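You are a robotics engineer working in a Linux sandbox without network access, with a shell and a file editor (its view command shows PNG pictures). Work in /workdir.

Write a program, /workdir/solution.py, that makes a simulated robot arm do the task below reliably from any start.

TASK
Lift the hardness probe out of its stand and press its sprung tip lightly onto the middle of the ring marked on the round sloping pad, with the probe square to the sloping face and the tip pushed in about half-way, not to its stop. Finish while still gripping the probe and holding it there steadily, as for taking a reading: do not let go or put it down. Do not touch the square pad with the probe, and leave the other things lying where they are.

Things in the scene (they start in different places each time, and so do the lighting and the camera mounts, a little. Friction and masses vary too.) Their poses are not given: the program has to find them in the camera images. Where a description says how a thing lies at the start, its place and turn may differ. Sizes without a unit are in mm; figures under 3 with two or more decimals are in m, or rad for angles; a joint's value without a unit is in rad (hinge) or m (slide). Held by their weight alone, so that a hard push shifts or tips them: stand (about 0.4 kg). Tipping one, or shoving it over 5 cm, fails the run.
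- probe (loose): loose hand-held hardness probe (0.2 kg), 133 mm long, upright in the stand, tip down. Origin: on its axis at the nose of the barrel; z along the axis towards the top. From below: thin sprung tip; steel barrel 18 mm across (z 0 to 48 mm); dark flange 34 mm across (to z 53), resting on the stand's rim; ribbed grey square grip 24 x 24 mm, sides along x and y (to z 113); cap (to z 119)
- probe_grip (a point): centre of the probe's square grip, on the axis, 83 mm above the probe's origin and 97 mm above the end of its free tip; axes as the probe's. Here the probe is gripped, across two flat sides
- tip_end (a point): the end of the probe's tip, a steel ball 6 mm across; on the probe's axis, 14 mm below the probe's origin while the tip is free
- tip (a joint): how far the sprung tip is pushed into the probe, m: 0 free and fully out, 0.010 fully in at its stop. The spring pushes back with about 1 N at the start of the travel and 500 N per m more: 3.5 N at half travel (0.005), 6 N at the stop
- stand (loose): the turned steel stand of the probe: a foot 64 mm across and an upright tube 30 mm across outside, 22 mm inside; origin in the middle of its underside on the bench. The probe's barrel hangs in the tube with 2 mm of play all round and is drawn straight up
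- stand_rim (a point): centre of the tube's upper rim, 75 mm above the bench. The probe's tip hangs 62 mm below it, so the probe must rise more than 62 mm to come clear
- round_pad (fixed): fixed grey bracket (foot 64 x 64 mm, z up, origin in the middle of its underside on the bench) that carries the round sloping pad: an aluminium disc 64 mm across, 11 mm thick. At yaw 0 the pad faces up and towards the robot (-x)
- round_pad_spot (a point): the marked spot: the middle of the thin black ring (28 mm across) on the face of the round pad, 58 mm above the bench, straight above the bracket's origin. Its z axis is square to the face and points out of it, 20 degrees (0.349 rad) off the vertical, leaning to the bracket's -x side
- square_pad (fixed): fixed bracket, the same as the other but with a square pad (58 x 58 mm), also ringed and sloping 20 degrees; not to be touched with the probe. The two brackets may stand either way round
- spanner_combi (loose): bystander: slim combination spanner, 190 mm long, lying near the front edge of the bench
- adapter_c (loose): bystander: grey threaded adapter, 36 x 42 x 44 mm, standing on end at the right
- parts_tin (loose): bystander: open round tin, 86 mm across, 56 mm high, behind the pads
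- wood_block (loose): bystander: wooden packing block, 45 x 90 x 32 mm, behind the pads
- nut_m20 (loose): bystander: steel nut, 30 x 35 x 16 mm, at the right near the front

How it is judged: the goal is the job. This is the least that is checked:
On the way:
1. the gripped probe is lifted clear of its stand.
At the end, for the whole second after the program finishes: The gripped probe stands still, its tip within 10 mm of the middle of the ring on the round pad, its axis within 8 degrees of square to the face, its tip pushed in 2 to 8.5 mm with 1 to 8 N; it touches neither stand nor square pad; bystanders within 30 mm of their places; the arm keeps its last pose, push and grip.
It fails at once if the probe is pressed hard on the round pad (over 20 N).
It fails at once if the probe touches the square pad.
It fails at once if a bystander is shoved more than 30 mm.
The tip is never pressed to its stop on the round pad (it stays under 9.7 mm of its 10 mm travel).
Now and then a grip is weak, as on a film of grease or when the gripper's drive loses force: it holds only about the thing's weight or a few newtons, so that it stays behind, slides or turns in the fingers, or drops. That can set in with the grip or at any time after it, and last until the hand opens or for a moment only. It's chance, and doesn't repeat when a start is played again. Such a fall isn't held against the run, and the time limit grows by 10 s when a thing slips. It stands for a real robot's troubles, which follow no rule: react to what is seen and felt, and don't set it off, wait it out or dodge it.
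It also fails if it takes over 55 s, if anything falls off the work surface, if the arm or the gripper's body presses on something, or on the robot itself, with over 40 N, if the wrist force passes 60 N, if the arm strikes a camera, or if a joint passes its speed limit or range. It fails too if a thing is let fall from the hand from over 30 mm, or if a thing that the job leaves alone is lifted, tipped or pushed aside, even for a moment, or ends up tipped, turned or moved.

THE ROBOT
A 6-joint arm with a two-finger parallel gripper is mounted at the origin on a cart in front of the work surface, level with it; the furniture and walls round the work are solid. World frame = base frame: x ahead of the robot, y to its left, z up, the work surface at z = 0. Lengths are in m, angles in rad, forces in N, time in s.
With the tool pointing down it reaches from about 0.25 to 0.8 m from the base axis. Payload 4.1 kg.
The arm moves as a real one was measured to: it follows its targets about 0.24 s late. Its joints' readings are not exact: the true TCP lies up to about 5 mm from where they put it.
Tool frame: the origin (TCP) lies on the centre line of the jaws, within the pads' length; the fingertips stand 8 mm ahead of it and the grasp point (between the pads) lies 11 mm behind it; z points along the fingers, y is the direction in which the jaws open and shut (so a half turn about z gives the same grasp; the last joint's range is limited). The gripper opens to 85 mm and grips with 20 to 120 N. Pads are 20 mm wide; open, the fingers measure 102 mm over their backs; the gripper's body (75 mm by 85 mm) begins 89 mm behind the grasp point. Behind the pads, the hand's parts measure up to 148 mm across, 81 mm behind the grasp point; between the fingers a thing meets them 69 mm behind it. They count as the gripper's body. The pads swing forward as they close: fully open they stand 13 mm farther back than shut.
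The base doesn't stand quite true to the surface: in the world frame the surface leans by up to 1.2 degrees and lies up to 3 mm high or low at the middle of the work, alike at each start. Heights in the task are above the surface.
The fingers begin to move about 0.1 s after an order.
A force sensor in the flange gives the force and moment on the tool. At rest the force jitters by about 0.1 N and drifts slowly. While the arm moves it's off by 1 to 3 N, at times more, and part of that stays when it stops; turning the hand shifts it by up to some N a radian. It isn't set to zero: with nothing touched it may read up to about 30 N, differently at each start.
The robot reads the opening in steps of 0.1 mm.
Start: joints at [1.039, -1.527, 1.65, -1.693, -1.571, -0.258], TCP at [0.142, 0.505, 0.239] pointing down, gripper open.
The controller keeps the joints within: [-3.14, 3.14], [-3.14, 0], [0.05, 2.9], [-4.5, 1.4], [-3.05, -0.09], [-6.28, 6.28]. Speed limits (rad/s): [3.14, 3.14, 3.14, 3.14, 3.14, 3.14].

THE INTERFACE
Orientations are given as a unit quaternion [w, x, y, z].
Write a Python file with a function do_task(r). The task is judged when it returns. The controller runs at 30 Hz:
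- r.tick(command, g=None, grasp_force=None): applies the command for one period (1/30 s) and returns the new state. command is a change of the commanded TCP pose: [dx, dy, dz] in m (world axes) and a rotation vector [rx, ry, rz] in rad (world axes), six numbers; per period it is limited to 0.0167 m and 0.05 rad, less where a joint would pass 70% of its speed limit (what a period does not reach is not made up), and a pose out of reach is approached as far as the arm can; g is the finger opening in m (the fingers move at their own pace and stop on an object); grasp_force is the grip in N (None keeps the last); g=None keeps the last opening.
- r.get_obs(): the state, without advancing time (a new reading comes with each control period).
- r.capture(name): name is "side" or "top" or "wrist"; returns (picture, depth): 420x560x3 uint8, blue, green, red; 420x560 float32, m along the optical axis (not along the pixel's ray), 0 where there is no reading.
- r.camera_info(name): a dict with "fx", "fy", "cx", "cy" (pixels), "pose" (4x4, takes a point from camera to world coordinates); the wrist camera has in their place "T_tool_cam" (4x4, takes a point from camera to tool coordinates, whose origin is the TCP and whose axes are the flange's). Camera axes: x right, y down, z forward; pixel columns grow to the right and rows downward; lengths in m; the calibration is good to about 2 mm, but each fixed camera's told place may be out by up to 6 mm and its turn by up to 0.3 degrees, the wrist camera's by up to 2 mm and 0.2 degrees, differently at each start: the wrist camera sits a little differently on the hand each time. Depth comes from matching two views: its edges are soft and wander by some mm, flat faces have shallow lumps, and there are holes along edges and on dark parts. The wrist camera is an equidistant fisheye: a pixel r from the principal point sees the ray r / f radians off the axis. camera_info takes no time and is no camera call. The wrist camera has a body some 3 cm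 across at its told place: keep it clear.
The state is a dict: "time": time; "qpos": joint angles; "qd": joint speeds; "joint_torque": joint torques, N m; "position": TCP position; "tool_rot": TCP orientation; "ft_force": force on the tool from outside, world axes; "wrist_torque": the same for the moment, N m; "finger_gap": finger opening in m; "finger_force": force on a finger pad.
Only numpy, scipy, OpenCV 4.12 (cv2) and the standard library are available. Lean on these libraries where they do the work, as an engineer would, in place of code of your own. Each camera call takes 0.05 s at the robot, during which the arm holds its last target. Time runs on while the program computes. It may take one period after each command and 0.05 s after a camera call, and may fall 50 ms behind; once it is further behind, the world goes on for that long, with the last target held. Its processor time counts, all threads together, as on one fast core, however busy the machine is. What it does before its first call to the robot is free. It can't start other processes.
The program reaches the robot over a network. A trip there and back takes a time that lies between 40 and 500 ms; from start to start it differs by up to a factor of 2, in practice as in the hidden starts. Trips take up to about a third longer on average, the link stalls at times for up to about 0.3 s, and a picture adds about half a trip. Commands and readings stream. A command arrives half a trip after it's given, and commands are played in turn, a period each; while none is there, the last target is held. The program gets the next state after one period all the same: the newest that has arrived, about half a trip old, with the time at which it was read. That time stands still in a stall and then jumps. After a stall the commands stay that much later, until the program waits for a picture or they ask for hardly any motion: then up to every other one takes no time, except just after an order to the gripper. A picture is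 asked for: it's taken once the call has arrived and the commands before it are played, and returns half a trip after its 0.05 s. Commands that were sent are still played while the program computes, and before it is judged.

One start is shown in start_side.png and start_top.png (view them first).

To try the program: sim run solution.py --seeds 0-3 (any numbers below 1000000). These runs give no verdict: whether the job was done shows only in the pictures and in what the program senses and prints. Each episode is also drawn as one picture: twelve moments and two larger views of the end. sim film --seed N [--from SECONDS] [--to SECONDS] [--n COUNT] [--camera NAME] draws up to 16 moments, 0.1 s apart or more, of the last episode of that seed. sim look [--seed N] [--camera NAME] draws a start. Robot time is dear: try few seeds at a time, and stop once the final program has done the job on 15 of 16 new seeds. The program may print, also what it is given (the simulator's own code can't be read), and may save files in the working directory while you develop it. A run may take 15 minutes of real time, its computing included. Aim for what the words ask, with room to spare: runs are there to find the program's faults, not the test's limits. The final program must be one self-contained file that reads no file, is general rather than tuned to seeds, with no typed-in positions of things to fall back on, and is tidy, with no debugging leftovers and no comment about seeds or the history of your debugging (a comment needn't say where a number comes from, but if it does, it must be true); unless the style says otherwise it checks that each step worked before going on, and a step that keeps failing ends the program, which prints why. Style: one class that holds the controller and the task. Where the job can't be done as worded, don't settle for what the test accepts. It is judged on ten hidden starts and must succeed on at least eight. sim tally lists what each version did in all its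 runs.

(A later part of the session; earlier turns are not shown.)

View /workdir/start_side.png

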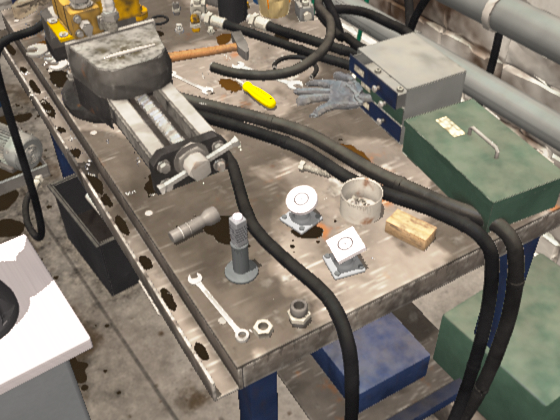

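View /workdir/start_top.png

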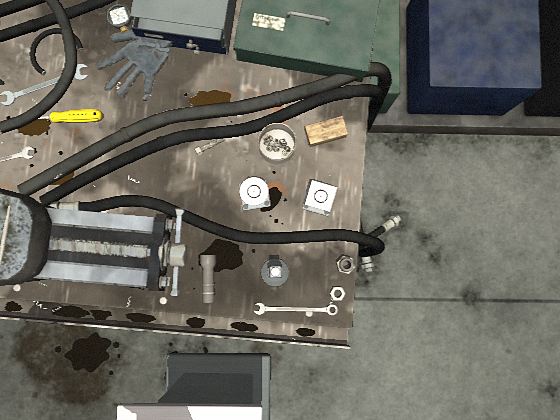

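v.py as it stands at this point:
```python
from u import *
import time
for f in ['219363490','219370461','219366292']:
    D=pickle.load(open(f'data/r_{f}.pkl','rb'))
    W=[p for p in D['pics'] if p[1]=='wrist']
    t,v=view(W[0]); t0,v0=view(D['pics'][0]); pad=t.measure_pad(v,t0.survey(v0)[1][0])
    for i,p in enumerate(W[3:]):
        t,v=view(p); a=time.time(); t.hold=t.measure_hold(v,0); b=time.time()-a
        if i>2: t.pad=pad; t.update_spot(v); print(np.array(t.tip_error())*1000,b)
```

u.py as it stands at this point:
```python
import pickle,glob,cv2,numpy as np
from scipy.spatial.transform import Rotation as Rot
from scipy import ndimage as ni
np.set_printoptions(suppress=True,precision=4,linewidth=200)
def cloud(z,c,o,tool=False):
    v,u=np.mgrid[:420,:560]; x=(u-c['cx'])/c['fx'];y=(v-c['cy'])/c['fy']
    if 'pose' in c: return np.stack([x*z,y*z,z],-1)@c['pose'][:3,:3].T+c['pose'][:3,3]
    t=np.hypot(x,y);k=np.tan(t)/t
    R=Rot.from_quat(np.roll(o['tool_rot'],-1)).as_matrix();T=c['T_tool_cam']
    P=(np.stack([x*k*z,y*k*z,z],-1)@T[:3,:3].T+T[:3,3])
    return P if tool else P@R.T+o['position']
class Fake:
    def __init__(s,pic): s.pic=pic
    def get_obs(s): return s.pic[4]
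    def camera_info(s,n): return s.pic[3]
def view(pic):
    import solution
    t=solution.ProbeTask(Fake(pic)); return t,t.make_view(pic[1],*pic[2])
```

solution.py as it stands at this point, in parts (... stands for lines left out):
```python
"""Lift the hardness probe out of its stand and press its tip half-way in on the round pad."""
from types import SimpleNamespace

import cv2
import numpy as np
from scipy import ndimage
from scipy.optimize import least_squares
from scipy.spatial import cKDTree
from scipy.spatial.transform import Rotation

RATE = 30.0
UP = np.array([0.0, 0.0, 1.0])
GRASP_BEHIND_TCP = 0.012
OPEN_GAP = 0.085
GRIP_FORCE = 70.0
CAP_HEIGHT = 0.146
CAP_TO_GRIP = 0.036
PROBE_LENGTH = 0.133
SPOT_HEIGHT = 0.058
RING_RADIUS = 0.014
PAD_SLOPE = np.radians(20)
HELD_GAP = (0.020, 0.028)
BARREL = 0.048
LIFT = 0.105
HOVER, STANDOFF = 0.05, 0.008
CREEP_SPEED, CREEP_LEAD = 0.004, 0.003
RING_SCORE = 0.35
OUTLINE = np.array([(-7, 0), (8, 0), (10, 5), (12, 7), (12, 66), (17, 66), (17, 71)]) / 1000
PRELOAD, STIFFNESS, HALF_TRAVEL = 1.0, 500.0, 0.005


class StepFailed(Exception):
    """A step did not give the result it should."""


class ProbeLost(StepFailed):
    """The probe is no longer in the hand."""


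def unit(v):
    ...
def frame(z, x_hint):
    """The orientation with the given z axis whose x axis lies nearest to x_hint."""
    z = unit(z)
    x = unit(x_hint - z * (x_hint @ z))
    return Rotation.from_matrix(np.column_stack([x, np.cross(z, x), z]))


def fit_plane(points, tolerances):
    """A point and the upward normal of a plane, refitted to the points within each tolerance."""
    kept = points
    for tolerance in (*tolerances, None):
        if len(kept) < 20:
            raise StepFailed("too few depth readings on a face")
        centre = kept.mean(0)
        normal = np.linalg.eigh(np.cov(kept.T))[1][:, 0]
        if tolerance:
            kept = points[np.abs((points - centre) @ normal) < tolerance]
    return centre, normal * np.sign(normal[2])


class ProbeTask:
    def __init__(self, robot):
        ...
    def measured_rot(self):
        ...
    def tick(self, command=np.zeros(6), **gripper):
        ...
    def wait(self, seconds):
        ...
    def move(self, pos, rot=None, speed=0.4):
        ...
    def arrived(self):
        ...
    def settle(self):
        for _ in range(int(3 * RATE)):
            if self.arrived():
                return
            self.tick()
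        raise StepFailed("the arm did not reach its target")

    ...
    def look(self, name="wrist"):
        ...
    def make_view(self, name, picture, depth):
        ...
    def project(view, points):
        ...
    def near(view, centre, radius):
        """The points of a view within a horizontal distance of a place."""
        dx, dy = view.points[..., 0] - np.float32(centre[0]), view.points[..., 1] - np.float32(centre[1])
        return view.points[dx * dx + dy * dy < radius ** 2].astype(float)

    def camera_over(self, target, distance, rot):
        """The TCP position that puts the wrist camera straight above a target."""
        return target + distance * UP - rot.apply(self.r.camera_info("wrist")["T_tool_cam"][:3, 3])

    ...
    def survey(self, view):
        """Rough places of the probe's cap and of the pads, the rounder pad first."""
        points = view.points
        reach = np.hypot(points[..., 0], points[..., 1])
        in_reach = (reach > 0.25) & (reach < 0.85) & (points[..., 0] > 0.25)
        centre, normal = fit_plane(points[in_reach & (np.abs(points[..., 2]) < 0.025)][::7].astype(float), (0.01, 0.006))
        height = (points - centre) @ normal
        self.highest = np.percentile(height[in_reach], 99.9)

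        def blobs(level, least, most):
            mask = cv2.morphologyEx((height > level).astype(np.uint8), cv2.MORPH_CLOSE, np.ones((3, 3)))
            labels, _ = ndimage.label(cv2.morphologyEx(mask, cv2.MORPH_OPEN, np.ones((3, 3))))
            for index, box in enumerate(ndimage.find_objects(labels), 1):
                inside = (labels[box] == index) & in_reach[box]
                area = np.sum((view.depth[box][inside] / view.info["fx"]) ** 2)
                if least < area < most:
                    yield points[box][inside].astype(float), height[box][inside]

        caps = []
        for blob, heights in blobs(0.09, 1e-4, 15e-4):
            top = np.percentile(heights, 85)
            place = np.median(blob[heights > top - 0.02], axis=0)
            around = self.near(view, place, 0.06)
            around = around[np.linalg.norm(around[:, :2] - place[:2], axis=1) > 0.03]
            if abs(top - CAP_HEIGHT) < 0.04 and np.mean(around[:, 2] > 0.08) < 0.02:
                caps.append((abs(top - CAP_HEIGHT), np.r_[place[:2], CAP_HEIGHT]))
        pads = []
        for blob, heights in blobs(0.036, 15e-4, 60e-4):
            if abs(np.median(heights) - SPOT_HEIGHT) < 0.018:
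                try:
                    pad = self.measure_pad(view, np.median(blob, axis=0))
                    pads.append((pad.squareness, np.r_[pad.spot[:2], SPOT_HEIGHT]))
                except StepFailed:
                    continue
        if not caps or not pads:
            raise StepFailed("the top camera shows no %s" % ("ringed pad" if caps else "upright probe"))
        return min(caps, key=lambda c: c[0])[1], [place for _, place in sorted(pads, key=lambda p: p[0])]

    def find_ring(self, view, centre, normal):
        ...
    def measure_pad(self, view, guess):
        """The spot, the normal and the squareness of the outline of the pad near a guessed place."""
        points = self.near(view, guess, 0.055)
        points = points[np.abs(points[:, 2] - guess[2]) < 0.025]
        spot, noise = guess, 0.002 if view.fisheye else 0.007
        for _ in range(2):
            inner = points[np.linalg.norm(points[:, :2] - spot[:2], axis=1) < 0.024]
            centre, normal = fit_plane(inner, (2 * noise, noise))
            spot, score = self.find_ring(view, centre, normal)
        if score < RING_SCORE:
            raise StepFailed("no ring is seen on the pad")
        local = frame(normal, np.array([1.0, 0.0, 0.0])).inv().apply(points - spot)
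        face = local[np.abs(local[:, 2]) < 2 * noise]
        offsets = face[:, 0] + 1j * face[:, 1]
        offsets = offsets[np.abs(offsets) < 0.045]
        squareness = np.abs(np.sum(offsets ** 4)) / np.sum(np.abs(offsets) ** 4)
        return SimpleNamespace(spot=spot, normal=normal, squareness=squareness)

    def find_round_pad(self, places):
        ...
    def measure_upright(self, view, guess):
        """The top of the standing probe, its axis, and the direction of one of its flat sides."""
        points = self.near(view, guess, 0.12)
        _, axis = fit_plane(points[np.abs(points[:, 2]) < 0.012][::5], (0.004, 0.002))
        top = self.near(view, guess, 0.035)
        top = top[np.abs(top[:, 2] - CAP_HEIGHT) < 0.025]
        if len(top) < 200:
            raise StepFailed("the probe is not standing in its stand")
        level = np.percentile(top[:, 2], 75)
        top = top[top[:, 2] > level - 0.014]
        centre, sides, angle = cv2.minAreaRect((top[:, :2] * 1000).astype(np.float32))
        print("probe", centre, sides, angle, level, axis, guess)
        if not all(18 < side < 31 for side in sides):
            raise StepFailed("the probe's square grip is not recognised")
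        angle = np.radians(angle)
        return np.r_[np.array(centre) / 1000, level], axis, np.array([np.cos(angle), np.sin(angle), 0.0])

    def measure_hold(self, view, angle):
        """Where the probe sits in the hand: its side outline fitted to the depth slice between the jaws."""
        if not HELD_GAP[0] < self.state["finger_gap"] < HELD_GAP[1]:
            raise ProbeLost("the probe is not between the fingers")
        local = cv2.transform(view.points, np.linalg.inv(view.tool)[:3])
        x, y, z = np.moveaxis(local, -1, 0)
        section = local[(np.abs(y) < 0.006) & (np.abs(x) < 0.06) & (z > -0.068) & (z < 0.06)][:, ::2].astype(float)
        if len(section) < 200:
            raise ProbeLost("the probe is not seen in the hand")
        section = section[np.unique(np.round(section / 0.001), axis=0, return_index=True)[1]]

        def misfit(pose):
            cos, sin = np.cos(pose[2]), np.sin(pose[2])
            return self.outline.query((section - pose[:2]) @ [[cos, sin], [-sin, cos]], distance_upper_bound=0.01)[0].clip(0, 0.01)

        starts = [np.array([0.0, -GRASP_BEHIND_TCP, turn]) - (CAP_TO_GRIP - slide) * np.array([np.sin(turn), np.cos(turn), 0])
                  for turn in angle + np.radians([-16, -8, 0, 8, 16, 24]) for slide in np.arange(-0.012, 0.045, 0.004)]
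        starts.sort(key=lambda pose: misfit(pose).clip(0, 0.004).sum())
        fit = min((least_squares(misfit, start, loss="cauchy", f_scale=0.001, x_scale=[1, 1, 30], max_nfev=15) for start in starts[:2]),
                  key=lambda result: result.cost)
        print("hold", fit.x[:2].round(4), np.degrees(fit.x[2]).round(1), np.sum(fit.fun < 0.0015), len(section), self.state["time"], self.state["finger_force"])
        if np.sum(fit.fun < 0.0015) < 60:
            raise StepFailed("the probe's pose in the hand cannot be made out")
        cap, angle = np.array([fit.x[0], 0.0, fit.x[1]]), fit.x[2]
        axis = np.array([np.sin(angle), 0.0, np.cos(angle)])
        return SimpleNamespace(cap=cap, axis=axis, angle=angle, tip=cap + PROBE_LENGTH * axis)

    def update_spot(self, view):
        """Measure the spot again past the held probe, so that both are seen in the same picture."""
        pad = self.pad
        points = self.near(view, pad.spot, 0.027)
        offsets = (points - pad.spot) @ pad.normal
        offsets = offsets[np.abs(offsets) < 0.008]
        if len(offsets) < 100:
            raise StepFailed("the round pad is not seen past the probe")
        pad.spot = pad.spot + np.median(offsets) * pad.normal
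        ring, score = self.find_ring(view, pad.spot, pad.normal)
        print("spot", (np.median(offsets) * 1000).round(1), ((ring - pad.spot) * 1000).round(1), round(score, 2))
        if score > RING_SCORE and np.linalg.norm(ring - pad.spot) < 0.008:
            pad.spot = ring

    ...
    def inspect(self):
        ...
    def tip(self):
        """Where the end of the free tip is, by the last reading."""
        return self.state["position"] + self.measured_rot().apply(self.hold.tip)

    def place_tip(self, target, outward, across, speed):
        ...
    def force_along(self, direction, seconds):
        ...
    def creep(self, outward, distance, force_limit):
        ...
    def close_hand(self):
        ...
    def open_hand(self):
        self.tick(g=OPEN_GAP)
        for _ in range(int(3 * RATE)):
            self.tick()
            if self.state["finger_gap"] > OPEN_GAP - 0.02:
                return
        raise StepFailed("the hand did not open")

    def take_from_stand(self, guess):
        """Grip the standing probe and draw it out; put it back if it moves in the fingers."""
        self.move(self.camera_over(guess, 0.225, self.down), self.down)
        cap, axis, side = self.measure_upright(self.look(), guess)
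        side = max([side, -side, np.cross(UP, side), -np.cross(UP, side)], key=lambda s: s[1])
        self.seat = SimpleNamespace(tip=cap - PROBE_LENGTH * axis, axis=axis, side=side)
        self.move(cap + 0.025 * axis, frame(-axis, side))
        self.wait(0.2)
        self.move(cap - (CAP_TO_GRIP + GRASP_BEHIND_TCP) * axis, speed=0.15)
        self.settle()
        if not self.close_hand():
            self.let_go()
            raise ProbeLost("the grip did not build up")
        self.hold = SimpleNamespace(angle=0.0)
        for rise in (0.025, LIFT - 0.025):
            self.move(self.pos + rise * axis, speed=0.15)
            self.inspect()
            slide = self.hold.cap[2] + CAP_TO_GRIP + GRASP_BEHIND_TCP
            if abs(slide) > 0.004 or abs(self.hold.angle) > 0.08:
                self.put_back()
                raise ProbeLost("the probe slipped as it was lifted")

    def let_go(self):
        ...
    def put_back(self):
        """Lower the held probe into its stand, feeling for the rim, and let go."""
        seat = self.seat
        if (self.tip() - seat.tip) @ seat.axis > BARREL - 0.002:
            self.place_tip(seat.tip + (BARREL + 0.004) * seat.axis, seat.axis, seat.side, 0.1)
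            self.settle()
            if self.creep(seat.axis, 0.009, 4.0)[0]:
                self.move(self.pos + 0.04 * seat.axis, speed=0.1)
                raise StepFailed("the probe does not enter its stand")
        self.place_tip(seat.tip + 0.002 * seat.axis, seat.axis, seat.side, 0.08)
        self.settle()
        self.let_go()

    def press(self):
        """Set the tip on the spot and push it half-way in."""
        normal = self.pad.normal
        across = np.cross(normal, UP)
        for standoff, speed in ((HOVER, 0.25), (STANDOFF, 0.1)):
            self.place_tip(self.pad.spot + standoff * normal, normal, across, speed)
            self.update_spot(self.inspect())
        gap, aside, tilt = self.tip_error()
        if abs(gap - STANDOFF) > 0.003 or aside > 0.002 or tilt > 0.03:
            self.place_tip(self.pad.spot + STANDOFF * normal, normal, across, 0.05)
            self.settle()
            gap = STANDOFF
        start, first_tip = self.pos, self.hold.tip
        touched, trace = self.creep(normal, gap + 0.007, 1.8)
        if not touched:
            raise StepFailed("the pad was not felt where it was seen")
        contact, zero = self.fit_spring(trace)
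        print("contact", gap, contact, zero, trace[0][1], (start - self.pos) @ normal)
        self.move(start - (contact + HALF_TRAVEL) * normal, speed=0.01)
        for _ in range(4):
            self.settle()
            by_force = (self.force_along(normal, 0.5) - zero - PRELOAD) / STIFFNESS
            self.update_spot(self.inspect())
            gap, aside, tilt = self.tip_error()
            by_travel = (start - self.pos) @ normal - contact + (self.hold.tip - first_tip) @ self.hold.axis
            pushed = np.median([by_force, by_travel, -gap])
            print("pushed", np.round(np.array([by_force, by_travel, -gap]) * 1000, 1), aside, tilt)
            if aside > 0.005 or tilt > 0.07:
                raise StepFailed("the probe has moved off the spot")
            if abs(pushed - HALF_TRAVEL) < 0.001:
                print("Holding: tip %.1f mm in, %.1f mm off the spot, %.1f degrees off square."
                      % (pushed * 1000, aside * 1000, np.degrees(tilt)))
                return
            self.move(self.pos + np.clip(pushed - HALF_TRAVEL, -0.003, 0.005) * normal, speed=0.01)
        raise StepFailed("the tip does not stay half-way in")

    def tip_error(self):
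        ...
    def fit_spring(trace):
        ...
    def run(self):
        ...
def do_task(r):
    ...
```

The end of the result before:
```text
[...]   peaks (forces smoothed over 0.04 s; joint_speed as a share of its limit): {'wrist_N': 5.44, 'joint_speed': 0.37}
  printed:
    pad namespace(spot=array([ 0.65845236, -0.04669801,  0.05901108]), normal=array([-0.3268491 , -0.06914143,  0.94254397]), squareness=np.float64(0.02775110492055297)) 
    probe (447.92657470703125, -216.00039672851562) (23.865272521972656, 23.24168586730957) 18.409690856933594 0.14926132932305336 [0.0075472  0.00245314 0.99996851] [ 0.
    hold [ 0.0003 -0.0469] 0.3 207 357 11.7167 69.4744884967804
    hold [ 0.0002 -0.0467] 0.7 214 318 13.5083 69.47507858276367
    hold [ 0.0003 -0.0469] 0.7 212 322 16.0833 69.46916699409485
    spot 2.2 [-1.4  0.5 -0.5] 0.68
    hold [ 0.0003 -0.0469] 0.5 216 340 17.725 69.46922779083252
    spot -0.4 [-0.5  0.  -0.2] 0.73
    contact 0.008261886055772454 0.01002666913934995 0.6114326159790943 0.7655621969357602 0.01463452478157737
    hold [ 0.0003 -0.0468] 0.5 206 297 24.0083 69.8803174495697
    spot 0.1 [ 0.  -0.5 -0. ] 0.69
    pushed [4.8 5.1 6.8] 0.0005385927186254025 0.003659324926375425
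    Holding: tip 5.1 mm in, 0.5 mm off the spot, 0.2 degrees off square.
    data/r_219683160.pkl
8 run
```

```bash
cd /workdir; cat > v.py <<'E'
from u import *
D=pickle.load(open('data/r_219681168.pkl','rb'))
for o,p,k in D['log']:
    if 13.4<o['time']<17.5: print('%.2f gap %.4f ff %.1f'%(o['time'],o['finger_gap'],o['finger_force']),o['position'].round(3),o['ft_force'].round(1))
print(D['log'][-1][0]['qpos'])
E
python3 v.py | awk 'NR%2'; sim film --seed 10 --from 23.5 --to 25 --n 1 --camera side
```

```text
13.45 gap 0.0223 ff 69.5 [ 0.444 -0.256  0.203] [1.4 8.1 2.3]
13.51 gap 0.0223 ff 69.5 [ 0.444 -0.256  0.203] [1.5 8.2 2.6]
13.58 gap 0.0223 ff 69.5 [ 0.444 -0.256  0.203] [1.4 8.2 2.3]
13.63 gap 0.0223 ff 69.5 [ 0.444 -0.256  0.203] [1.5 8.4 2.4]
13.72 gap 0.0223 ff 69.5 [ 0.444 -0.256  0.203] [1.8 8.1 2.7]
13.76 gap 0.0223 ff 69.5 [ 0.444 -0.256  0.203] [1.3 8.  2.7]
13.85 gap 0.0223 ff 69.5 [ 0.444 -0.255  0.203] [1.6 7.5 2.6]
13.91 gap 0.0223 ff 69.5 [ 0.446 -0.254  0.203] [1.9 7.8 3.3]
13.98 gap 0.0223 ff 69.5 [ 0.448 -0.251  0.202] [0.4 7.5 3. ]
14.03 gap 0.0223 ff 69.5 [ 0.451 -0.248  0.202] [0.8 7.4 2.5]
14.12 gap 0.0223 ff 69.5 [ 0.456 -0.242  0.201] [1.2 7.2 2.9]
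14.18 gap 0.0223 ff 69.6 [ 0.462 -0.236  0.2  ] [1.6 7.1 2.2]
14.22 gap 0.0223 ff 69.6 [ 0.467 -0.231  0.2  ] [1.6 7.1 2.5]
14.31 gap 0.0223 ff 69.6 [ 0.477 -0.221  0.198] [1.  8.9 3.6]
14.38 gap 0.0223 ff 69.6 [ 0.486 -0.211  0.197] [0.7 7.8 2.4]
14.44 gap 0.0223 ff 69.6 [ 0.495 -0.201  0.196] [1.3 8.1 2.7]
14.49 gap 0.0223 ff 69.6 [ 0.503 -0.193  0.194] [1.2 7.8 2.1]
14.58 gap 0.0223 ff 69.6 [ 0.517 -0.178  0.192] [2.2 7.7 2.3]
14.62 gap 0.0223 ff 69.6 [ 0.522 -0.172  0.192] [2.1 8.1 1.2]
14.70 gap 0.0223 ff 69.6 [ 0.535 -0.158  0.19 ] [1.5 8.3 1.7]
14.75 gap 0.0223 ff 69.6 [ 0.542 -0.15   0.189] [1.5 8.6 2.4]
14.85 gap 0.0223 ff 69.6 [ 0.557 -0.135  0.187] [2.2 8.6 1.7]
14.92 gap 0.0223 ff 69.6 [ 0.565 -0.125  0.186] [1.6 8.8 1.2]
14.98 gap 0.0223 ff 69.6 [ 0.573 -0.116  0.185] [2.3 8.4 1.8]
15.05 gap 0.0223 ff 69.6 [ 0.58  -0.109  0.184] [2.5 9.1 2.4]
15.12 gap 0.0223 ff 69.6 [ 0.585 -0.102  0.183] [3.3 8.1 1.7]
15.18 gap 0.0223 ff 69.6 [ 0.59  -0.097  0.182] [2.  8.8 2.3]
15.25 gap 0.0223 ff 69.6 [ 0.593 -0.094  0.182] [1.8 9.2 1.9]
15.32 gap 0.0223 ff 69.6 [ 0.594 -0.092  0.182] [1.9 8.5 1.7]
15.38 gap 0.0223 ff 69.6 [ 0.596 -0.091  0.182] [1.6 8.4 2.1]
15.83 gap 0.0219 ff 76.1 [ 0.597 -0.088  0.182] [2.4 8.1 2. ]
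15.90 gap 0.0219 ff 76.1 [ 0.597 -0.088  0.182] [1.9 8.  2.2]
15.96 gap 0.0219 ff 76.1 [ 0.597 -0.088  0.182] [2.1 8.  2. ]
16.02 gap 0.0219 ff 76.1 [ 0.597 -0.088  0.182] [1.8 7.9 2. ]
16.10 gap 0.0219 ff 76.1 [ 0.597 -0.088  0.182] [2.  8.  2.2]
16.17 gap 0.0219 ff 76.1 [ 0.598 -0.088  0.181] [1.9 7.8 2.3]
16.23 gap 0.0219 ff 76.1 [ 0.598 -0.089  0.18 ] [2.3 8.3 3.2]
16.28 gap 0.0219 ff 76.1 [ 0.599 -0.089  0.178] [2.5 8.2 2.8]
16.37 gap 0.0219 ff 76.1 [ 0.6   -0.089  0.174] [2.2 8.3 2.9]
16.43 gap 0.0219 ff 76.1 [ 0.602 -0.089  0.17 ] [2.4 8.5 3.1]
16.50 gap 0.0219 ff 76.1 [ 0.603 -0.089  0.165] [2.6 8.2 2.3]
16.56 gap 0.0219 ff 76.1 [ 0.605 -0.089  0.16 ] [2.  8.6 2.8]
16.62 gap 0.0219 ff 76.1 [ 0.607 -0.09   0.156] [2.2 8.7 2.2]
16.68 gap 0.0219 ff 76.1 [ 0.608 -0.09   0.152] [2.  8.5 2.5]
16.77 gap 0.0219 ff 76.1 [ 0.609 -0.09   0.149] [1.6 8.4 2.7]
16.82 gap 0.0219 ff 76.1 [ 0.609 -0.09   0.147] [2.3 8.5 2.1]
16.90 gap 0.0219 ff 76.1 [ 0.61  -0.09   0.146] [2.1 8.3 2.4]
17.33 gap 0.0219 ff 76.1 [ 0.61  -0.09   0.144] [2.1 8.2 2.7]
17.40 gap 0.0219 ff 76.1 [ 0.611 -0.09   0.144] [2.  8.3 2.4]
17.48 gap 0.0219 ff 76.1 [ 0.611 -0.09   0.144] [2.1 8.1 2.4]
picture: /workdir/pics/part_0_10.png
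```

```bash
cd /workdir; cp solution.py v2.py; cat > solution.py <<'E'
"""Lift the hardness probe out of its stand and press its tip half-way in on the round pad.

The top camera gives rough places. The wrist camera then measures the pad, the probe, and the
probe's pose in the hand. The depth of the press is felt, using the law of the tip's spring.
A probe that slips is gripped afresh, and one that drops is looked for and picked up again.
"""
from itertools import product
from types import SimpleNamespace

import cv2
import numpy as np
from scipy import ndimage
from scipy.optimize import least_squares
from scipy.spatial import cKDTree
from scipy.spatial.transform import Rotation

RATE = 30.0
AHEAD, LEFT, UP = np.eye(3)

# Arm and hand. Boxes are (half size in x, y range, z range) in the tool frame, mirrored in y.
SHOULDER_HEIGHT, SIDE_OFFSET, WRIST_LINK, WRIST_TO_TCP = 0.1625, 0.1333, 0.0997, 0.30
GRASP_BEHIND_TCP = 0.012
OPEN_GAP, HELD_GAP = 0.085, (0.012, 0.028)
GRIP_FORCE = 70.0
HAND_BOXES = [(0.018, (0.02, 0.055), (-0.06, -0.035)), (0.02, (0.0, 0.072), (-0.10, -0.06)),
              (0.04, (0.0, 0.045), (-0.22, -0.10)), (0.07, (0.0, 0.07), (-0.36, -0.24))]

# Probe. The outline is the side that the wrist camera sees, as (off the axis, below the top).
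PROBE_LENGTH, CAP_TO_GRIP, CAP_TO_TCP = 0.133, 0.036, 0.036 + GRASP_BEHIND_TCP
BARREL_LENGTH = 0.048
OUTLINE = np.array([(-7, 0), (8, 0), (10, 5), (12, 7), (12, 66), (17, 66), (17, 71)]) / 1000
PRELOAD, STIFFNESS, HALF_TRAVEL = 1.0, 500.0, 0.005

# Stand and pads.
CAP_HEIGHT, SPOT_HEIGHT = 0.146, 0.058
RING_RADIUS, PAD_SLOPE = 0.014, np.radians(20)
RING_SCORE = 0.35

# Motion.
LIFT_STAGES = (0.025, 0.08)
TURNING_HEIGHT = 0.24
HOVER, STANDOFF = 0.05, 0.008
CREEP_SPEED, CREEP_LEAD = 0.004, 0.003
MAP_CELL = 0.003
ATTEMPTS = 5


class StepFailed(Exception):
    """A step did not give the result it should."""


def unit(vector):
    return vector / np.linalg.norm(vector)


def frame(z, x_hint):
    """The orientation with the given z axis whose x axis lies nearest to x_hint."""
    z = unit(z)
    x = unit(x_hint - z * (x_hint @ z))
    return Rotation.from_matrix(np.column_stack([x, np.cross(z, x), z]))


def levelled(rot):
    """The orientation that points straight down with the jaws turned as in rot."""
    return frame(-UP, np.cross(rot.apply(LEFT), -UP))


def fit_plane(points, tolerances):
    """A point and the upward normal of a plane, refitted to the points within each tolerance."""
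    kept = points
    for tolerance in (*tolerances, None):
        if len(kept) < 20:
            raise StepFailed("too few depth readings on a face")
        centre = kept.mean(0)
        normal = np.linalg.eigh(np.cov(kept.T))[1][:, 0]
        if tolerance:
            kept = points[np.abs((points - centre) @ normal) < tolerance]
    return centre, normal * np.sign(normal[2])


def fit_spring(trace):
    """The travel at first touch and the sensor's zero that best explain (travel, force) readings."""
    travel, force = np.array(trace).T
    recent = travel > travel[-1] - 0.007
    contacts = travel[-1] - np.arange(0, HALF_TRAVEL, 0.0001)
    pushed = travel[recent] - contacts[:, None]
    zeros = force[recent] - np.where(pushed > 0, PRELOAD + STIFFNESS * pushed, 0)
    best = np.argmin(zeros.var(axis=1))
    return contacts[best], zeros[best].mean()


def probe_distance(points, grip, rot):
    """Signed distance of points from a probe with its grip centre at grip and its tip along rot's z."""
    x, y, z = rot.inv().apply(points - grip).T
    radius, square = np.hypot(x, y), np.maximum(np.abs(x), np.abs(y))
    parts = [(radius - 0.010, -0.036, -0.030), (square - 0.012, -0.030, 0.030), (radius - 0.017, 0.030, 0.035),
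             (radius - 0.009, 0.035, 0.083), (radius - 0.003, 0.083, 0.097)]
    return np.min([np.maximum(side, np.maximum(low - z, z - high)) for side, low, high in parts], axis=0)


def reachable(pos, rot):
    """Whether the arm takes a pose well away from full stretch, a tight fold and a straight wrist."""
    z = rot.apply(UP)
    wrist = pos - WRIST_TO_TCP * z
    reach = np.hypot(*wrist[:2])
    if reach < 0.3:
        return False
    heading = np.arctan2(wrist[1], wrist[0]) - np.arcsin(SIDE_OFFSET / reach)
    side = np.array([-np.sin(heading), np.cos(heading), 0.0])
    forearm_end = wrist - SIDE_OFFSET * side + WRIST_LINK * unit(np.cross(side, z))
    stretch = np.linalg.norm(forearm_end - SHOULDER_HEIGHT * UP)
    return abs(side @ z) < 0.85 and 0.27 < stretch < 0.785 and forearm_end[2] > 0.13


def near(view, centre, radius):
    """The points of a view within a horizontal distance of a place."""
    dx, dy = view.points[..., 0] - np.float32(centre[0]), view.points[..., 1] - np.float32(centre[1])
    return view.points[dx * dx + dy * dy < radius ** 2].astype(float)


def project(view, points):
    """Pixel columns and rows of world points in a view."""
    local = (points - view.pose[:3, 3]) @ view.pose[:3, :3]
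    x, y = local[..., 0] / local[..., 2], local[..., 1] / local[..., 2]
    radius = np.hypot(x, y) + 1e-9
    scale = np.arctan(radius) / radius if view.fisheye else 1.0
    info = view.info
    return ((info["cx"] + info["fx"] * x * scale).astype(np.float32),
            (info["cy"] + info["fy"] * y * scale).astype(np.float32))


class ProbeTask:
    """The controller and the task."""

    def __init__(self, robot):
        self.r = robot
        self.state = robot.get_obs()
        self.pos, self.rot = np.array(self.state["position"]), self.measured_rot()  # as commanded
        self.down = frame(-UP, LEFT)
        self.camera_offset = robot.camera_info("wrist")["T_tool_cam"][:3, 3]
        self.rays = {}
        self.outline = cKDTree(np.vstack([np.linspace(a, b, int(np.linalg.norm(b - a) / 0.0001))
                                          for a, b in zip(OUTLINE, OUTLINE[1:])]))
        self.scene = []  # point clouds taken before anything was moved
        self.heights = None  # height map of obstacles, made when a dropped probe is fetched
        self.pad = None  # the round pad's spot and normal
        self.seat = None  # the probe's pose in its stand
        self.hold = None  # the probe's pose in the hand, None while the hand is empty

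    # ---- motion and touch

    def measured_rot(self):
        return Rotation.from_quat(self.state["tool_rot"], scalar_first=True)

    def tick(self, command=(0.0,) * 6, **gripper):
        command = np.array(command)
        self.state = self.r.tick(command, **gripper)
        self.pos = self.pos + command[:3]
        self.rot = Rotation.from_rotvec(command[3:]) * self.rot

    def wait(self, seconds):
        for _ in range(round(seconds * RATE)):
            self.tick()

    def wait_until(self, condition, seconds):
        for _ in range(round(seconds * RATE)):
            if condition():
                return True
            self.tick()
        return False

    def move(self, pos, rot=None, speed=0.4):
        turn = np.zeros(3) if rot is None else (rot * self.rot.inv()).as_rotvec()
        self.glide(pos - self.pos, turn, speed)

    def glide(self, shift, turn, speed=0.4):
        """Shift and turn the hand with a smooth start and stop."""
        length = np.linalg.norm(shift)
        seconds = max(0.3, np.sqrt(3.5 * length), np.pi / 2 * max(length / speed, np.linalg.norm(turn) / 1.4))
        for share in np.diff(-np.cos(np.linspace(0, np.pi, int(seconds * RATE) + 2))) / 2:
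            self.tick(np.r_[shift, turn] * share)

    def rise(self, height):
        if self.pos[2] < height:
            self.move(np.r_[self.pos[:2], height], speed=0.25)

    def swing(self, pos, rot):
        """Level the hand, then go to pos while turning it as rot, the way round that the last joint allows."""
        if (levelled(self.rot) * self.rot.inv()).magnitude() > 0.1:
            self.move(self.pos, levelled(self.rot))
        turn = (levelled(rot) * levelled(self.rot).inv()).as_rotvec()[2]
        if abs(self.state["qpos"][5] - turn) > 5.3:
            turn -= 2 * np.pi * np.sign(turn)
        self.glide(pos - self.pos, turn * UP)

    def arrived(self):
        return (np.linalg.norm(self.state["position"] - self.pos) < 0.0015
                and (self.measured_rot() * self.rot.inv()).magnitude() < 0.01
                and np.abs(self.state["qd"]).max() < 0.02)

    def settle(self):
        if not self.wait_until(self.arrived, 3):
            self.pos, self.rot = np.array(self.state["position"]), self.measured_rot()
            raise StepFailed("the arm did not reach its target")

    def force_along(self, direction, seconds):
        readings = []
        for _ in range(round(seconds * RATE)):
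            self.tick()
            readings.append(self.state["ft_force"] @ direction)
        return np.mean(readings)

    def creep(self, outward, distance, force_limit):
        """Advance against outward until a force is felt. Gives whether one was, and (travel, force) readings.

        The command never leads the last reading by much, which bounds the overshoot at any network delay.
        """
        start = self.pos
        zero = self.force_along(outward, 0.4)
        trace = [(0.0, zero)] * 4
        for _ in range(round(10 * RATE)):
            travel, ordered = (start - self.state["position"]) @ outward, (start - self.pos) @ outward
            trace.append((travel, self.state["ft_force"] @ outward))
            if np.median([force for _, force in trace[-5:]]) - zero > force_limit:
                return True, trace
            if travel > distance - 0.0006:
                break
            step = np.clip(min(travel + CREEP_LEAD, distance) - ordered, 0, CREEP_SPEED / RATE)
            self.tick(np.r_[-outward * step, 0, 0, 0])
        return False, trace

    def gripping(self):
        return HELD_GAP[0] < self.state["finger_gap"] < HELD_GAP[1]

    def firm(self):
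        return self.gripping() and self.state["finger_force"] > GRIP_FORCE / 2

    def close_hand(self, angle, gap):
        """Grip the probe, lying at the given angle to the fingers; reopen to gap if the grip is not firm."""
        self.tick(g=0.0, grasp_force=GRIP_FORCE)
        if not self.wait_until(self.firm, 2.5):
            self.open_hand(gap)
            raise StepFailed("the grip did not build up")
        self.hold = SimpleNamespace(angle=angle)

    def open_hand(self, gap=OPEN_GAP):
        self.hold = None
        self.tick(g=gap)
        if not self.wait_until(lambda: self.state["finger_gap"] > 0.8 * gap, 3):
            raise StepFailed("the hand did not open")

    # ---- pictures

    def look(self, name="wrist"):
        """A picture with its world points; the wrist camera's is taken with the arm at rest."""
        if name == "wrist":
            self.wait(0.5)
        picture, depth = self.r.capture(name)
        self.state = self.r.get_obs()
        if name == "wrist" and not self.arrived():
            self.settle()
            picture, depth = self.r.capture(name)
            self.state = self.r.get_obs()
        return self.make_view(name, picture, depth)

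    def make_view(self, name, picture, depth):
        info = self.r.camera_info(name)
        fisheye = name == "wrist"
        if name not in self.rays:
            v, u = np.indices(depth.shape)
            x, y = (u - info["cx"]) / info["fx"], (v - info["cy"]) / info["fy"]
            angle = np.hypot(x, y) + 1e-9
            scale = np.tan(angle) / angle if fisheye else 1.0
            self.rays[name] = np.dstack([x * scale, y * scale, np.ones_like(x)]).astype(np.float32)
        tool = np.eye(4)
        tool[:3, :3], tool[:3, 3] = self.measured_rot().as_matrix(), self.state["position"]
        pose = tool @ info["T_tool_cam"] if fisheye else info["pose"]
        points = cv2.transform(self.rays[name] * depth[..., None], pose[:3])
        points[depth <= 0] = np.nan
        return SimpleNamespace(grey=cv2.cvtColor(picture, cv2.COLOR_BGR2GRAY), points=points, depth=depth,
                               pose=pose, tool=tool, info=info, fisheye=fisheye)

    def camera_over(self, target, distance, rot):
        """The TCP position that puts the wrist camera straight above a target."""
        return target + distance * UP - rot.apply(self.camera_offset)

    # ---- finding the pad and the standing probe

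    def survey(self, view):
        """Rough places of the probe's cap and of the pads (the rounder first), and the tallest thing's height."""
        points = view.points
        in_reach = (np.hypot(points[..., 0], points[..., 1]) < 0.85) & (points[..., 0] > 0.25)
        bench = points[in_reach & (np.abs(points[..., 2]) < 0.025)][::7].astype(float)
        centre, normal = fit_plane(bench, (0.01, 0.006))
        height = (points - centre) @ normal

        def blobs(level, least_area, most_area):
            mask = cv2.morphologyEx((height > level).astype(np.uint8), cv2.MORPH_CLOSE, np.ones((3, 3)))
            labels, _ = ndimage.label(cv2.morphologyEx(mask, cv2.MORPH_OPEN, np.ones((3, 3))))
            for index, box in enumerate(ndimage.find_objects(labels), 1):
                inside = (labels[box] == index) & in_reach[box]
                if least_area < np.sum((view.depth[box][inside] / view.info["fx"]) ** 2) < most_area:
                    yield points[box][inside].astype(float), height[box][inside]

        caps, pads = [], []
        for blob, heights in blobs(0.08, 1e-4, 15e-4):
            top = np.percentile(heights, 85)
            place = np.median(blob[heights > top - 0.02], axis=0)
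            around = near(view, place, 0.06)
            around = around[np.linalg.norm(around[:, :2] - place[:2], axis=1) > 0.03]
            if abs(top - CAP_HEIGHT) < 0.045 and np.mean(around[:, 2] > 0.08) < 0.02:
                caps.append((abs(top - CAP_HEIGHT), *place[:2], CAP_HEIGHT))
        for blob, heights in blobs(0.036, 12e-4, 60e-4):
            if abs(np.median(heights) - SPOT_HEIGHT) < 0.018:
                try:
                    pad = self.measure_pad(view, np.median(blob, axis=0))
                except StepFailed:
                    continue
                pads.append((pad.squareness, *pad.spot[:2], SPOT_HEIGHT))
        if not caps or not pads:
            raise StepFailed("the top camera shows no " + ("ringed pad" if caps else "upright probe"))
        return np.array(min(caps)[1:]), np.array(sorted(pads))[:, 1:], np.percentile(height[in_reach], 99.9)

    @staticmethod
    def find_ring(view, centre, normal):
        """The middle of the black ring on a plane and its match score, from the picture rectified onto the plane."""
        cell, half, search = 0.0005, 70, 36
        axes = frame(normal, AHEAD).as_matrix()[:, :2]
        grid = np.moveaxis(np.mgrid[-half:half + 1, -half:half + 1], 0, -1) * cell
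        flat = cv2.remap(view.grey, *project(view, centre + grid @ axes.T), cv2.INTER_LINEAR)
        lines = cv2.morphologyEx(flat, cv2.MORPH_BLACKHAT, cv2.getStructuringElement(cv2.MORPH_ELLIPSE, (13, 13)))
        radius = np.linalg.norm(grid, axis=-1)[search:-search, search:-search]
        ring = np.exp(-0.5 * ((radius - RING_RADIUS) / 0.0008) ** 2).astype(np.float32)
        match = cv2.matchTemplate(np.minimum(lines, 60).astype(np.float32), ring, cv2.TM_CCOEFF_NORMED)
        _, score, _, (column, row) = cv2.minMaxLoc(match)
        return centre + axes @ ((np.array([row, column]) - search) * cell), score

    def measure_pad(self, view, guess):
        """The spot and normal of the pad near a guess, and its outline's fourfold symmetry (0 for a disc)."""
        points = near(view, guess, 0.055)
        points = points[np.abs(points[:, 2] - guess[2]) < 0.025]
        spot, noise = guess, 0.002 if view.fisheye else 0.007
        for _ in range(2):
            inner = points[np.linalg.norm(points[:, :2] - spot[:2], axis=1) < 0.024]
            centre, normal = fit_plane(inner, (2 * noise, noise))
            spot, score = self.find_ring(view, centre, normal)
        if score < RING_SCORE:
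            raise StepFailed("no ring is seen on the pad")
        local = frame(normal, AHEAD).inv().apply(points - spot)
        face = local[np.abs(local[:, 2]) < 2 * noise, :2] @ [1, 1j]
        face = face[np.abs(face) < 0.045]
        return SimpleNamespace(spot=spot, normal=normal, squareness=np.abs(np.sum(face ** 4)) / np.sum(np.abs(face) ** 4))

    def find_round_pad(self):
        """Survey the bench, cross to the pads and measure the round one. Gives the probe's rough place."""
        overview = self.look("top")
        cap, places, tallest = self.survey(overview)
        self.rise(tallest + 0.08)
        self.move(np.r_[self.camera_over(places[0], 0.3, self.down)[:2], self.pos[2]], self.down, speed=0.48)
        for place in places:
            self.move(self.camera_over(place, 0.3, self.down))
            view = self.look()
            pad = self.measure_pad(view, place)
            if pad.squareness < 0.2 and abs(np.arccos(pad.normal[2]) - PAD_SLOPE) < 0.08:
                self.pad = pad
                self.scene = [overview.points + (pad.spot - place) * [1, 1, 0], view.points]
                return cap
        self.rise(tallest + 0.08)
        raise StepFailed("no round sloping pad is seen")

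    @staticmethod
    def measure_seat(view, guess):
        """The pose of the probe standing near a guess, or None if it does not stand there."""
        top = near(view, guess, 0.035)
        top = top[np.abs(top[:, 2] - CAP_HEIGHT) < 0.025]
        if len(top) < 200:
            return None
        level = np.percentile(top[:, 2], 75)
        top = top[top[:, 2] > level - 0.014]
        centre, sides, angle = cv2.minAreaRect((top[:, :2] * 1000).astype(np.float32))
        if not all(18 < side < 31 for side in sides):
            raise StepFailed("the probe's square grip is not recognised")
        bench = near(view, guess, 0.12)
        _, axis = fit_plane(bench[np.abs(bench[:, 2]) < 0.012][::5], (0.004, 0.002))
        cap = np.r_[np.array(centre) / 1000, level]
        side = max(Rotation.from_euler("z", angle + np.arange(4) * 90, degrees=True).apply(AHEAD), key=LEFT.dot)
        return SimpleNamespace(cap=cap, tip=cap - PROBE_LENGTH * axis, axis=axis, side=side)

    # ---- the probe in the hand

    def measure_hold(self, view, expected_angle):
        """Where the probe sits in the hand: its outline fitted to the slice of depth between the jaws."""
        local = cv2.transform(view.points, np.linalg.inv(view.tool)[:3])
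        x, y, z = np.moveaxis(local, -1, 0)
        section = local[(np.abs(y) < 0.006) & (np.abs(x) < 0.06) & (np.abs(z) < 0.068)][:, ::2].astype(float)
        if len(section) < 200:
            raise StepFailed("the probe is not seen in the hand")
        section = section[np.unique(np.round(section / 0.001), axis=0, return_index=True)[1]]

        def misfit(pose):
            cos, sin = np.cos(pose[2]), np.sin(pose[2])
            along_probe = (section - pose[:2]) @ [[cos, sin], [-sin, cos]]
            return self.outline.query(along_probe, distance_upper_bound=0.01)[0].clip(0, 0.01)

        starts = []
        for angle in expected_angle + np.radians([-24, -16, -8, 0, 8, 16, 24]):
            along = section @ [np.sin(angle), np.cos(angle)]
            off = section @ [np.cos(angle), -np.sin(angle)]
            counts, edges = np.histogram(off, np.arange(-0.006, 0.031, 0.002))
            axis = edges[np.argmax(counts)] + 0.001 - 0.012
            for cap in np.percentile(along, 1) + np.array([-0.004, 0, 0.004, 0.008]):
                starts.append([axis * np.cos(angle) + cap * np.sin(angle), cap * np.cos(angle) - axis * np.sin(angle), angle])
        starts = sorted(np.array(starts), key=lambda pose: misfit(pose).clip(0, 0.004).sum())
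        fit = min((least_squares(misfit, start, loss="cauchy", f_scale=0.001, x_scale=[1, 1, 30], max_nfev=15)
                   for start in starts[:3]), key=lambda result: result.cost)
        if np.sum(fit.fun < 0.0015) < 60:
            raise StepFailed("the probe's pose in the hand cannot be made out")
        cap, angle = np.array([fit.x[0], 0.0, fit.x[1]]), fit.x[2]
        axis = np.array([np.sin(angle), 0.0, np.cos(angle)])
        return SimpleNamespace(cap=cap, axis=axis, angle=angle, tip=cap + PROBE_LENGTH * axis)

    def inspect(self):
        """Check that the probe is held, and measure how."""
        view = self.look()
        if not self.gripping():
            raise StepFailed("the probe is no longer between the fingers")
        self.hold = self.measure_hold(view, self.hold.angle)
        return view

    def tip(self):
        """Where the end of the free tip is, by the last reading."""
        return self.state["position"] + self.measured_rot().apply(self.hold.tip)

    def pose_for(self, target, outward, across):
        """The hand's pose that has the tip at target, the probe along outward and its seen side towards across."""
        rot = frame(-outward, across) * Rotation.from_euler("y", -self.hold.angle)
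        return target - rot.apply(self.hold.tip), rot

    # ---- the stand

    def fetch(self, cap):
        """Get the probe into the hand, from its stand or else from where it has fallen."""
        self.rise(CAP_HEIGHT + 0.06)
        self.swing(self.camera_over(cap, 0.235, self.down), self.down)
        self.move(self.pos, self.down)
        view = self.look()
        seat = self.measure_seat(view, cap)
        if seat:
            self.seat = seat
            self.scene.append(view.points)
            self.take_from_stand()
        elif self.seat:
            self.take_from_bench()
        else:
            raise StepFailed("the probe is not seen in its stand")

    def take_from_stand(self):
        """Grip the standing probe and draw it out; put it back if it moves in the fingers."""
        seat = self.seat
        self.move(seat.cap + 0.025 * seat.axis, frame(-seat.axis, seat.side))
        self.wait(0.2)
        self.move(seat.cap - CAP_TO_TCP * seat.axis, speed=0.15)
        self.settle()
        self.close_hand(0.0, OPEN_GAP)
        for rise in LIFT_STAGES:
            self.move(self.pos + rise * seat.axis, speed=0.15)
            self.inspect()
            if abs(self.hold.cap[2] + CAP_TO_TCP) > 0.004 or abs(self.hold.angle) > 0.08 or not self.firm():
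                self.put_back()
                raise StepFailed("the grip was weak as the probe was lifted")

    def put_back(self):
        """Lower the probe, held over its stand, into the tube, feeling for the rim, and let go."""
        seat = self.seat

        def lower_to(height):
            self.move(*self.pose_for(seat.tip + height * seat.axis, seat.axis, seat.side), speed=0.1)
            self.settle()

        if (self.tip() - seat.tip) @ seat.axis > BARREL_LENGTH:
            lower_to(BARREL_LENGTH + 0.003)
            if self.creep(seat.axis, 0.007, 4.0)[0]:
                lower_to(sum(LIFT_STAGES))
                raise StepFailed("the probe does not enter its stand")
        lower_to(0.002)
        self.open_hand()

    def return_to_stand(self):
        seat = self.seat
        self.rise(self.pos[2] + 0.06)
        self.move(*self.pose_for(seat.tip + sum(LIFT_STAGES) * seat.axis, seat.axis, seat.side), speed=0.25)
        self.inspect()
        self.put_back()

    # ---- a dropped probe

    def locate_fallen(self, view, centre, radius):
        """The grip centre and orientation of the lying probe, fitted to what is new on the bench; or None."""
        points = view.points
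        low = (np.linalg.norm(points[..., :2] - centre[:2], axis=-1) < radius) & (np.abs(points[..., 2] - 0.06) < 0.05)
        before = np.vstack([cloud[::2, ::2].reshape(-1, 3) for cloud in self.scene])
        before = before[(np.linalg.norm(before[:, :2] - centre[:2], axis=1) < radius + 0.02) & (before[:, 2] < 0.13)]
        new = np.zeros(low.shape, np.uint8)
        new[low] = cKDTree(before, balanced_tree=False).query(points[low], distance_upper_bound=0.008)[0] > 0.007
        labels, _ = ndimage.label(cv2.dilate(cv2.morphologyEx(new, cv2.MORPH_OPEN, np.ones((3, 3))), np.ones((5, 5))))
        sizes = np.bincount(labels.ravel())[1:]
        best_area, best = 8e-4, None
        for index in np.argsort(-sizes)[:2] + 1:
            mask = (labels == index) & (new > 0)
            area = np.sum((view.depth[mask] / view.info["fx"]) ** 2)
            if area < best_area:
                continue
            blob = points[mask].astype(float)
            blob = blob[::len(blob) // 400 + 1]
            long_axis = np.linalg.eigh(np.cov(blob.T))[1][:, 2]
            fits = []
            for axis, shift in product((long_axis, -long_axis), (0.0, 0.012, 0.024)):
                grip, rot = blob.mean(0) - shift * axis - 0.01 * UP, frame(axis, UP)
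                fit = least_squares(lambda p: probe_distance(blob, grip + p[:3], rot * Rotation.from_rotvec(p[3:])),
                                    np.zeros(6), loss="cauchy", f_scale=0.0015, x_scale=[1, 1, 1, 30, 30, 80], max_nfev=20)
                fits.append((fit, grip + fit.x[:3], rot * Rotation.from_rotvec(fit.x[3:])))
            fit, *pose = min(fits, key=lambda entry: entry[0].cost)
            matched = np.mean(np.abs(fit.fun) < 0.003)
            if matched > 0.6 and matched * area > best_area:
                best_area, best = matched * area, pose
        return best

    @staticmethod
    def map_cells(points):
        """Indices into the height map, which spans a metre each way from the base."""
        return tuple(((points[:, :2].clip(-0.99, 0.99) + 1) / MAP_CELL).astype(int).T)

    def map_obstacles(self, view, grip, rot):
        """Map the height of everything but the probe: from a wrist view where it sees, else from the overview."""
        close = near(view, grip, 0.2)
        close = close[close[:, 2] < self.pos[2] - 0.03]
        close[probe_distance(close, grip, rot) < 0.006, 2] = -0.005
        wide = self.scene[0][np.isfinite(self.scene[0][..., 2])]
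        wide = wide[np.linalg.norm(wide[:, :2] - self.seat.cap[:2], axis=1) > 0.03]
        maps = np.full((2, int(2 / MAP_CELL), int(2 / MAP_CELL)), -1.0)
        for heights, points in zip(maps, (close, wide)):
            np.maximum.at(heights, self.map_cells(points), points[:, 2])
        self.heights = np.maximum(ndimage.median_filter(np.where(maps[0] > -1, maps[0], maps[1]), 3), -0.005)

    def clearance(self, pos, rot, gap):
        """How far the fingers, and the rest of the hand with its camera, stay above the mapped obstacles."""
        def grid(half_x, y, z):
            spans = [np.linspace(a, b, int((b - a) / 0.006) + 2) for a, b in ((-half_x, half_x), y, z)]
            points = np.stack(np.meshgrid(*spans), -1).reshape(-1, 3)
            return np.vstack([points, points * [1, -1, 1]])

        fingers = grid(0.011, (0.012, gap / 2 + 0.01), (-0.035, 0.008))
        body = np.vstack([grid(*box) for box in HAND_BOXES] + [self.camera_offset + grid(0.02, (0, 0.02), (-0.02, 0.02))])
        placed = [pos + rot.apply(part) for part in (fingers, body)]
        return [np.min(points[:, 2] - self.heights[self.map_cells(points)]) for points in placed]

    def plan_pick(self, grip, rot):
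        """A clear grasp across the lying probe's grip, the fingers slanting towards its tip as far as there is room."""
        axis = rot.apply(UP)
        faces = sorted(rot.apply([AHEAD, LEFT, -AHEAD, -LEFT]), key=UP.dot, reverse=True)
        for face, degrees, gap, shift in product(faces[:2], (45, 55, 65, 77, 90), (0.046, 0.034), (0.003, -0.012, 0.012)):
            if face[2] < 0.55:
                break
            angle = np.radians(degrees)
            hand = frame(axis, face) * Rotation.from_euler("y", -angle)
            pos = grip + shift * axis
            if not reachable(pos, hand):
                continue
            fingers, body = self.clearance(pos, hand, gap)
            higher = max(0.002 - fingers, 0.008 - body, -0.003)
            if higher < 0.009:
                return SimpleNamespace(pos=pos + higher * face, rot=hand, angle=angle, gap=gap, up=face)
        raise StepFailed("there is no room to grip the fallen probe")

    def take_from_bench(self):
        """Look for the dropped probe, measure it again from close by, and pick it up."""
        middle = (self.seat.cap + self.pad.spot) / 2 * [1, 1, 0]
        for aside in (0.0, -0.15, 0.15):
            self.move(self.camera_over(middle + aside * LEFT, 0.47, self.down), self.down)
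            found = self.locate_fallen(self.look(), middle, 0.35)
            if found:
                break
        else:
            raise StepFailed("the dropped probe is not to be seen")
        grip, rot = found
        over = frame(-UP, rot.apply(UP))
        self.swing(self.camera_over(grip, 0.38, over), over)
        view = self.look()
        found = self.locate_fallen(view, grip, 0.14)
        if not found:
            raise StepFailed("the dropped probe is not recognised from close by")
        self.map_obstacles(view, *found)
        pick = self.plan_pick(*found)
        self.tick(g=pick.gap)
        above = pick.pos + 0.03 * pick.up
        self.move(np.r_[above[:2], 0.15], pick.rot)
        self.move(above, speed=0.2)
        self.move(pick.pos + 0.004 * pick.up, speed=0.06)
        self.settle()
        if self.creep(pick.up, 0.004, 5.0)[0]:
            self.move(self.pos + 0.004 * pick.up)
        self.close_hand(pick.angle, pick.gap)
        self.move(above, speed=0.08)
        self.rise(TURNING_HEIGHT)
        self.inspect()

    # ---- the press

    def turn_to_pad(self):
        """Choose the hand's turn about the pad's normal; a probe held aslant is swung round high above the bench."""
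        spot, normal = self.pad.spot, self.pad.normal
        across = np.cross(normal, UP)
        if self.heights is None or abs(self.hold.angle) < 0.3:
            return across
        options = []
        for spin in np.radians(np.arange(0, 360, 15)):
            turned = Rotation.from_rotvec(spin * normal).apply(across)
            pos, rot = self.pose_for(spot, normal, turned)
            if reachable(pos, rot) and reachable(pos + 0.1 * UP, rot) and self.clearance(pos, rot, 0.024)[1] > 0.015:
                lean = np.arccos(-rot.apply(UP)[2])
                options.append((lean + 0.25 * (levelled(rot) * levelled(self.rot).inv()).magnitude(), *turned))
        if not options:
            raise StepFailed("the pad cannot be reached with the probe held this way")
        across = np.array(min(options)[1:])
        pos, rot = self.pose_for(spot + HOVER * normal, normal, across)
        if (rot * self.rot.inv()).magnitude() > 0.3:
            self.rise(TURNING_HEIGHT)
            self.swing(np.r_[pos[:2], TURNING_HEIGHT], rot)
            self.move(np.r_[pos[:2], max(pos[2], TURNING_HEIGHT - 0.03)], rot)
        return across

    def sight_tip(self):
        """Measure probe and spot in one picture: the free tip's height over the pad, its miss, the probe's tilt."""
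        view, pad = self.inspect(), self.pad
        offsets = (near(view, pad.spot, 0.027) - pad.spot) @ pad.normal
        offsets = offsets[np.abs(offsets) < 0.008]
        if len(offsets) < 100:
            raise StepFailed("the round pad is not seen past the probe")
        pad.spot = pad.spot + np.median(offsets) * pad.normal
        ring, score = self.find_ring(view, pad.spot, pad.normal)
        if score > RING_SCORE and np.linalg.norm(ring - pad.spot) < 0.008:
            pad.spot = ring
        offset = self.tip() - pad.spot
        tilt = np.arccos(np.clip(-self.measured_rot().apply(self.hold.axis) @ pad.normal, -1, 1))
        return offset @ pad.normal, np.linalg.norm(np.cross(offset, pad.normal)), tilt

    def aim(self):
        """Bring the tip to rest just off the spot, square to the pad. Gives its height over the pad."""
        normal, across = self.pad.normal, self.turn_to_pad()
        self.move(*self.pose_for(self.pad.spot + HOVER * normal, normal, across), speed=0.25)
        self.sight_tip()
        for _ in range(3):
            self.move(*self.pose_for(self.pad.spot + STANDOFF * normal, normal, across), speed=0.1)
            height, miss, tilt = self.sight_tip()
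            if abs(height - STANDOFF) < 0.004 and miss < 0.003 and tilt < 0.04:
                return height
        raise StepFailed("the probe keeps moving in the fingers")

    def press(self):
        """Set the tip on the spot and push it half-way in, as told by force, travel and sight together."""
        height = self.aim()
        normal, start, first_tip = self.pad.normal, self.pos, self.hold.tip
        touched, trace = self.creep(normal, height + 0.007, 1.8)
        if not touched:
            raise StepFailed("the pad was not felt where it was seen")
        contact, zero = fit_spring(trace)
        zero = np.clip(zero, trace[0][1] - 0.6, trace[0][1] + 0.6)
        travel = min(contact, height + 0.003) + HALF_TRAVEL
        self.move(start - travel * normal, speed=0.01)
        for _ in range(4):
            height, miss, tilt = self.sight_tip()
            if miss > 0.006 or tilt > 0.08:
                raise StepFailed("the probe has moved off the spot")
            force = self.force_along(normal, 0.4) - zero
            estimates = [(force - PRELOAD) / STIFFNESS, -height]
            if np.linalg.norm(self.hold.tip - first_tip) < 0.002:
                estimates.append((start - self.state["position"]) @ normal - contact)
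            pushed = np.median(estimates)
            if abs(pushed - HALF_TRAVEL) < 0.001 and abs(estimates[0] - HALF_TRAVEL) < 0.0025 and self.gripping():
                print("Holding: tip %.1f mm in with %.1f N, %.1f mm off the spot, %.1f degrees off square."
                      % (pushed * 1000, force, miss * 1000, np.degrees(tilt)))
                return
            self.move(self.pos + np.clip(pushed - HALF_TRAVEL, -0.003, 0.005) * normal, speed=0.01)
        raise StepFailed("the tip does not stay half-way in")

    # ---- the task

    def run(self):
        cap, failed_presses = None, 0
        for _ in range(ATTEMPTS):
            try:
                if cap is None:
                    cap = self.find_round_pad()
                if self.hold and not self.gripping():
                    self.rise(self.pos[2] + 0.03)
                    self.open_hand()
                if self.hold and failed_presses >= 2 and abs(self.hold.angle) < 0.3:
                    self.return_to_stand()
                if not self.hold:
                    failed_presses = 0
                    self.fetch(cap)
                failed_presses += 1
                self.press()
                return
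            except StepFailed as error:
                print("At %.1f s: %s." % (self.state["time"], error))
        print("Stopped: the job failed %d times, for the reasons above." % ATTEMPTS)


def do_task(r):
    ProbeTask(r).run()
E
python3 - <<'E'
s=open('/workdir/u.py').read()
s=s.replace("def camera_info(s,n): return s.pic[3]","def camera_info(s,n): return s.pic[3] if n==s.pic[1] else {'T_tool_cam':np.eye(4)}")
open('/workdir/u.py','w').write(s)
E
cat > v.py <<'E'
from u import *
import time
for f in sorted(glob.glob('data/r_*')):
    D=pickle.load(open(f,'rb'))
    W=[p for p in D['pics'] if p[1]=='wrist']; s=''
    for p in W[2:]:
        t,v=view(p); a=time.time(); h=t.measure_hold(v,0); s+=' | %.1f %.1f %.1f'%(h.cap[0]*1e3,h.cap[2]*1e3,np.degrees(h.angle))
    t,v=view(D['pics'][0]); c,pl,tall=t.survey(v)
    print(s,'%.3f'%(time.time()-a),[round(t.measure_pad(v,q).squareness,2).item() for q in pl],round(tall,3))
E
python3 v.py
```

```text
 | 0.4 -47.5 -0.1 | 0.2 -47.6 0.0 | 0.3 -47.5 0.1 | 0.3 -47.6 -0.1 | 0.4 -47.6 -0.1 | 0.6 -47.6 -0.8 | 0.5 -47.6 -0.5 0.126 [0.07, 0.24] 0.207
 | 0.5 -47.8 0.2 | -0.0 -48.2 0.0 | 0.2 -48.1 0.0 | -0.1 -48.2 0.0 | -0.4 -48.1 0.5 | -0.0 -48.4 -0.3 | 0.1 -48.2 -0.1 0.114 [0.22, 0.33] 0.204
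 | 1.3 -47.4 -0.3 | 1.4 -47.6 -0.2 | 1.3 -47.6 0.1 | 1.5 -47.6 -0.2 | 1.3 -47.6 -0.1 | 1.2 -47.5 0.2 | 1.4 -47.6 -0.1 0.106 [0.13, 0.27] 0.204
 | -0.7 -47.4 -0.6 | -1.0 -47.3 -0.2 | -1.2 -47.4 0.0 | -1.2 -47.3 0.3 | -1.2 -47.4 -0.1 0.104 [0.04, 0.4] 0.206
Traceback (most recent call last):
  File "/workdir/v.py", line 7, in <module>
    t,v=view(p); a=time.time(); h=t.measure_hold(v,0); s+=' | %.1f %.1f %.1f'%(h.cap[0]*1e3,h.cap[2]*1e3,np.degrees(h.angle))
                                  ~~~~~~~~~~~~~~^^^^^
  File "/workdir/solution.py", line 397, in measure_hold
    raise StepFailed("the probe is not seen in the hand")
solution.StepFailed: the probe is not seen in the hand
```

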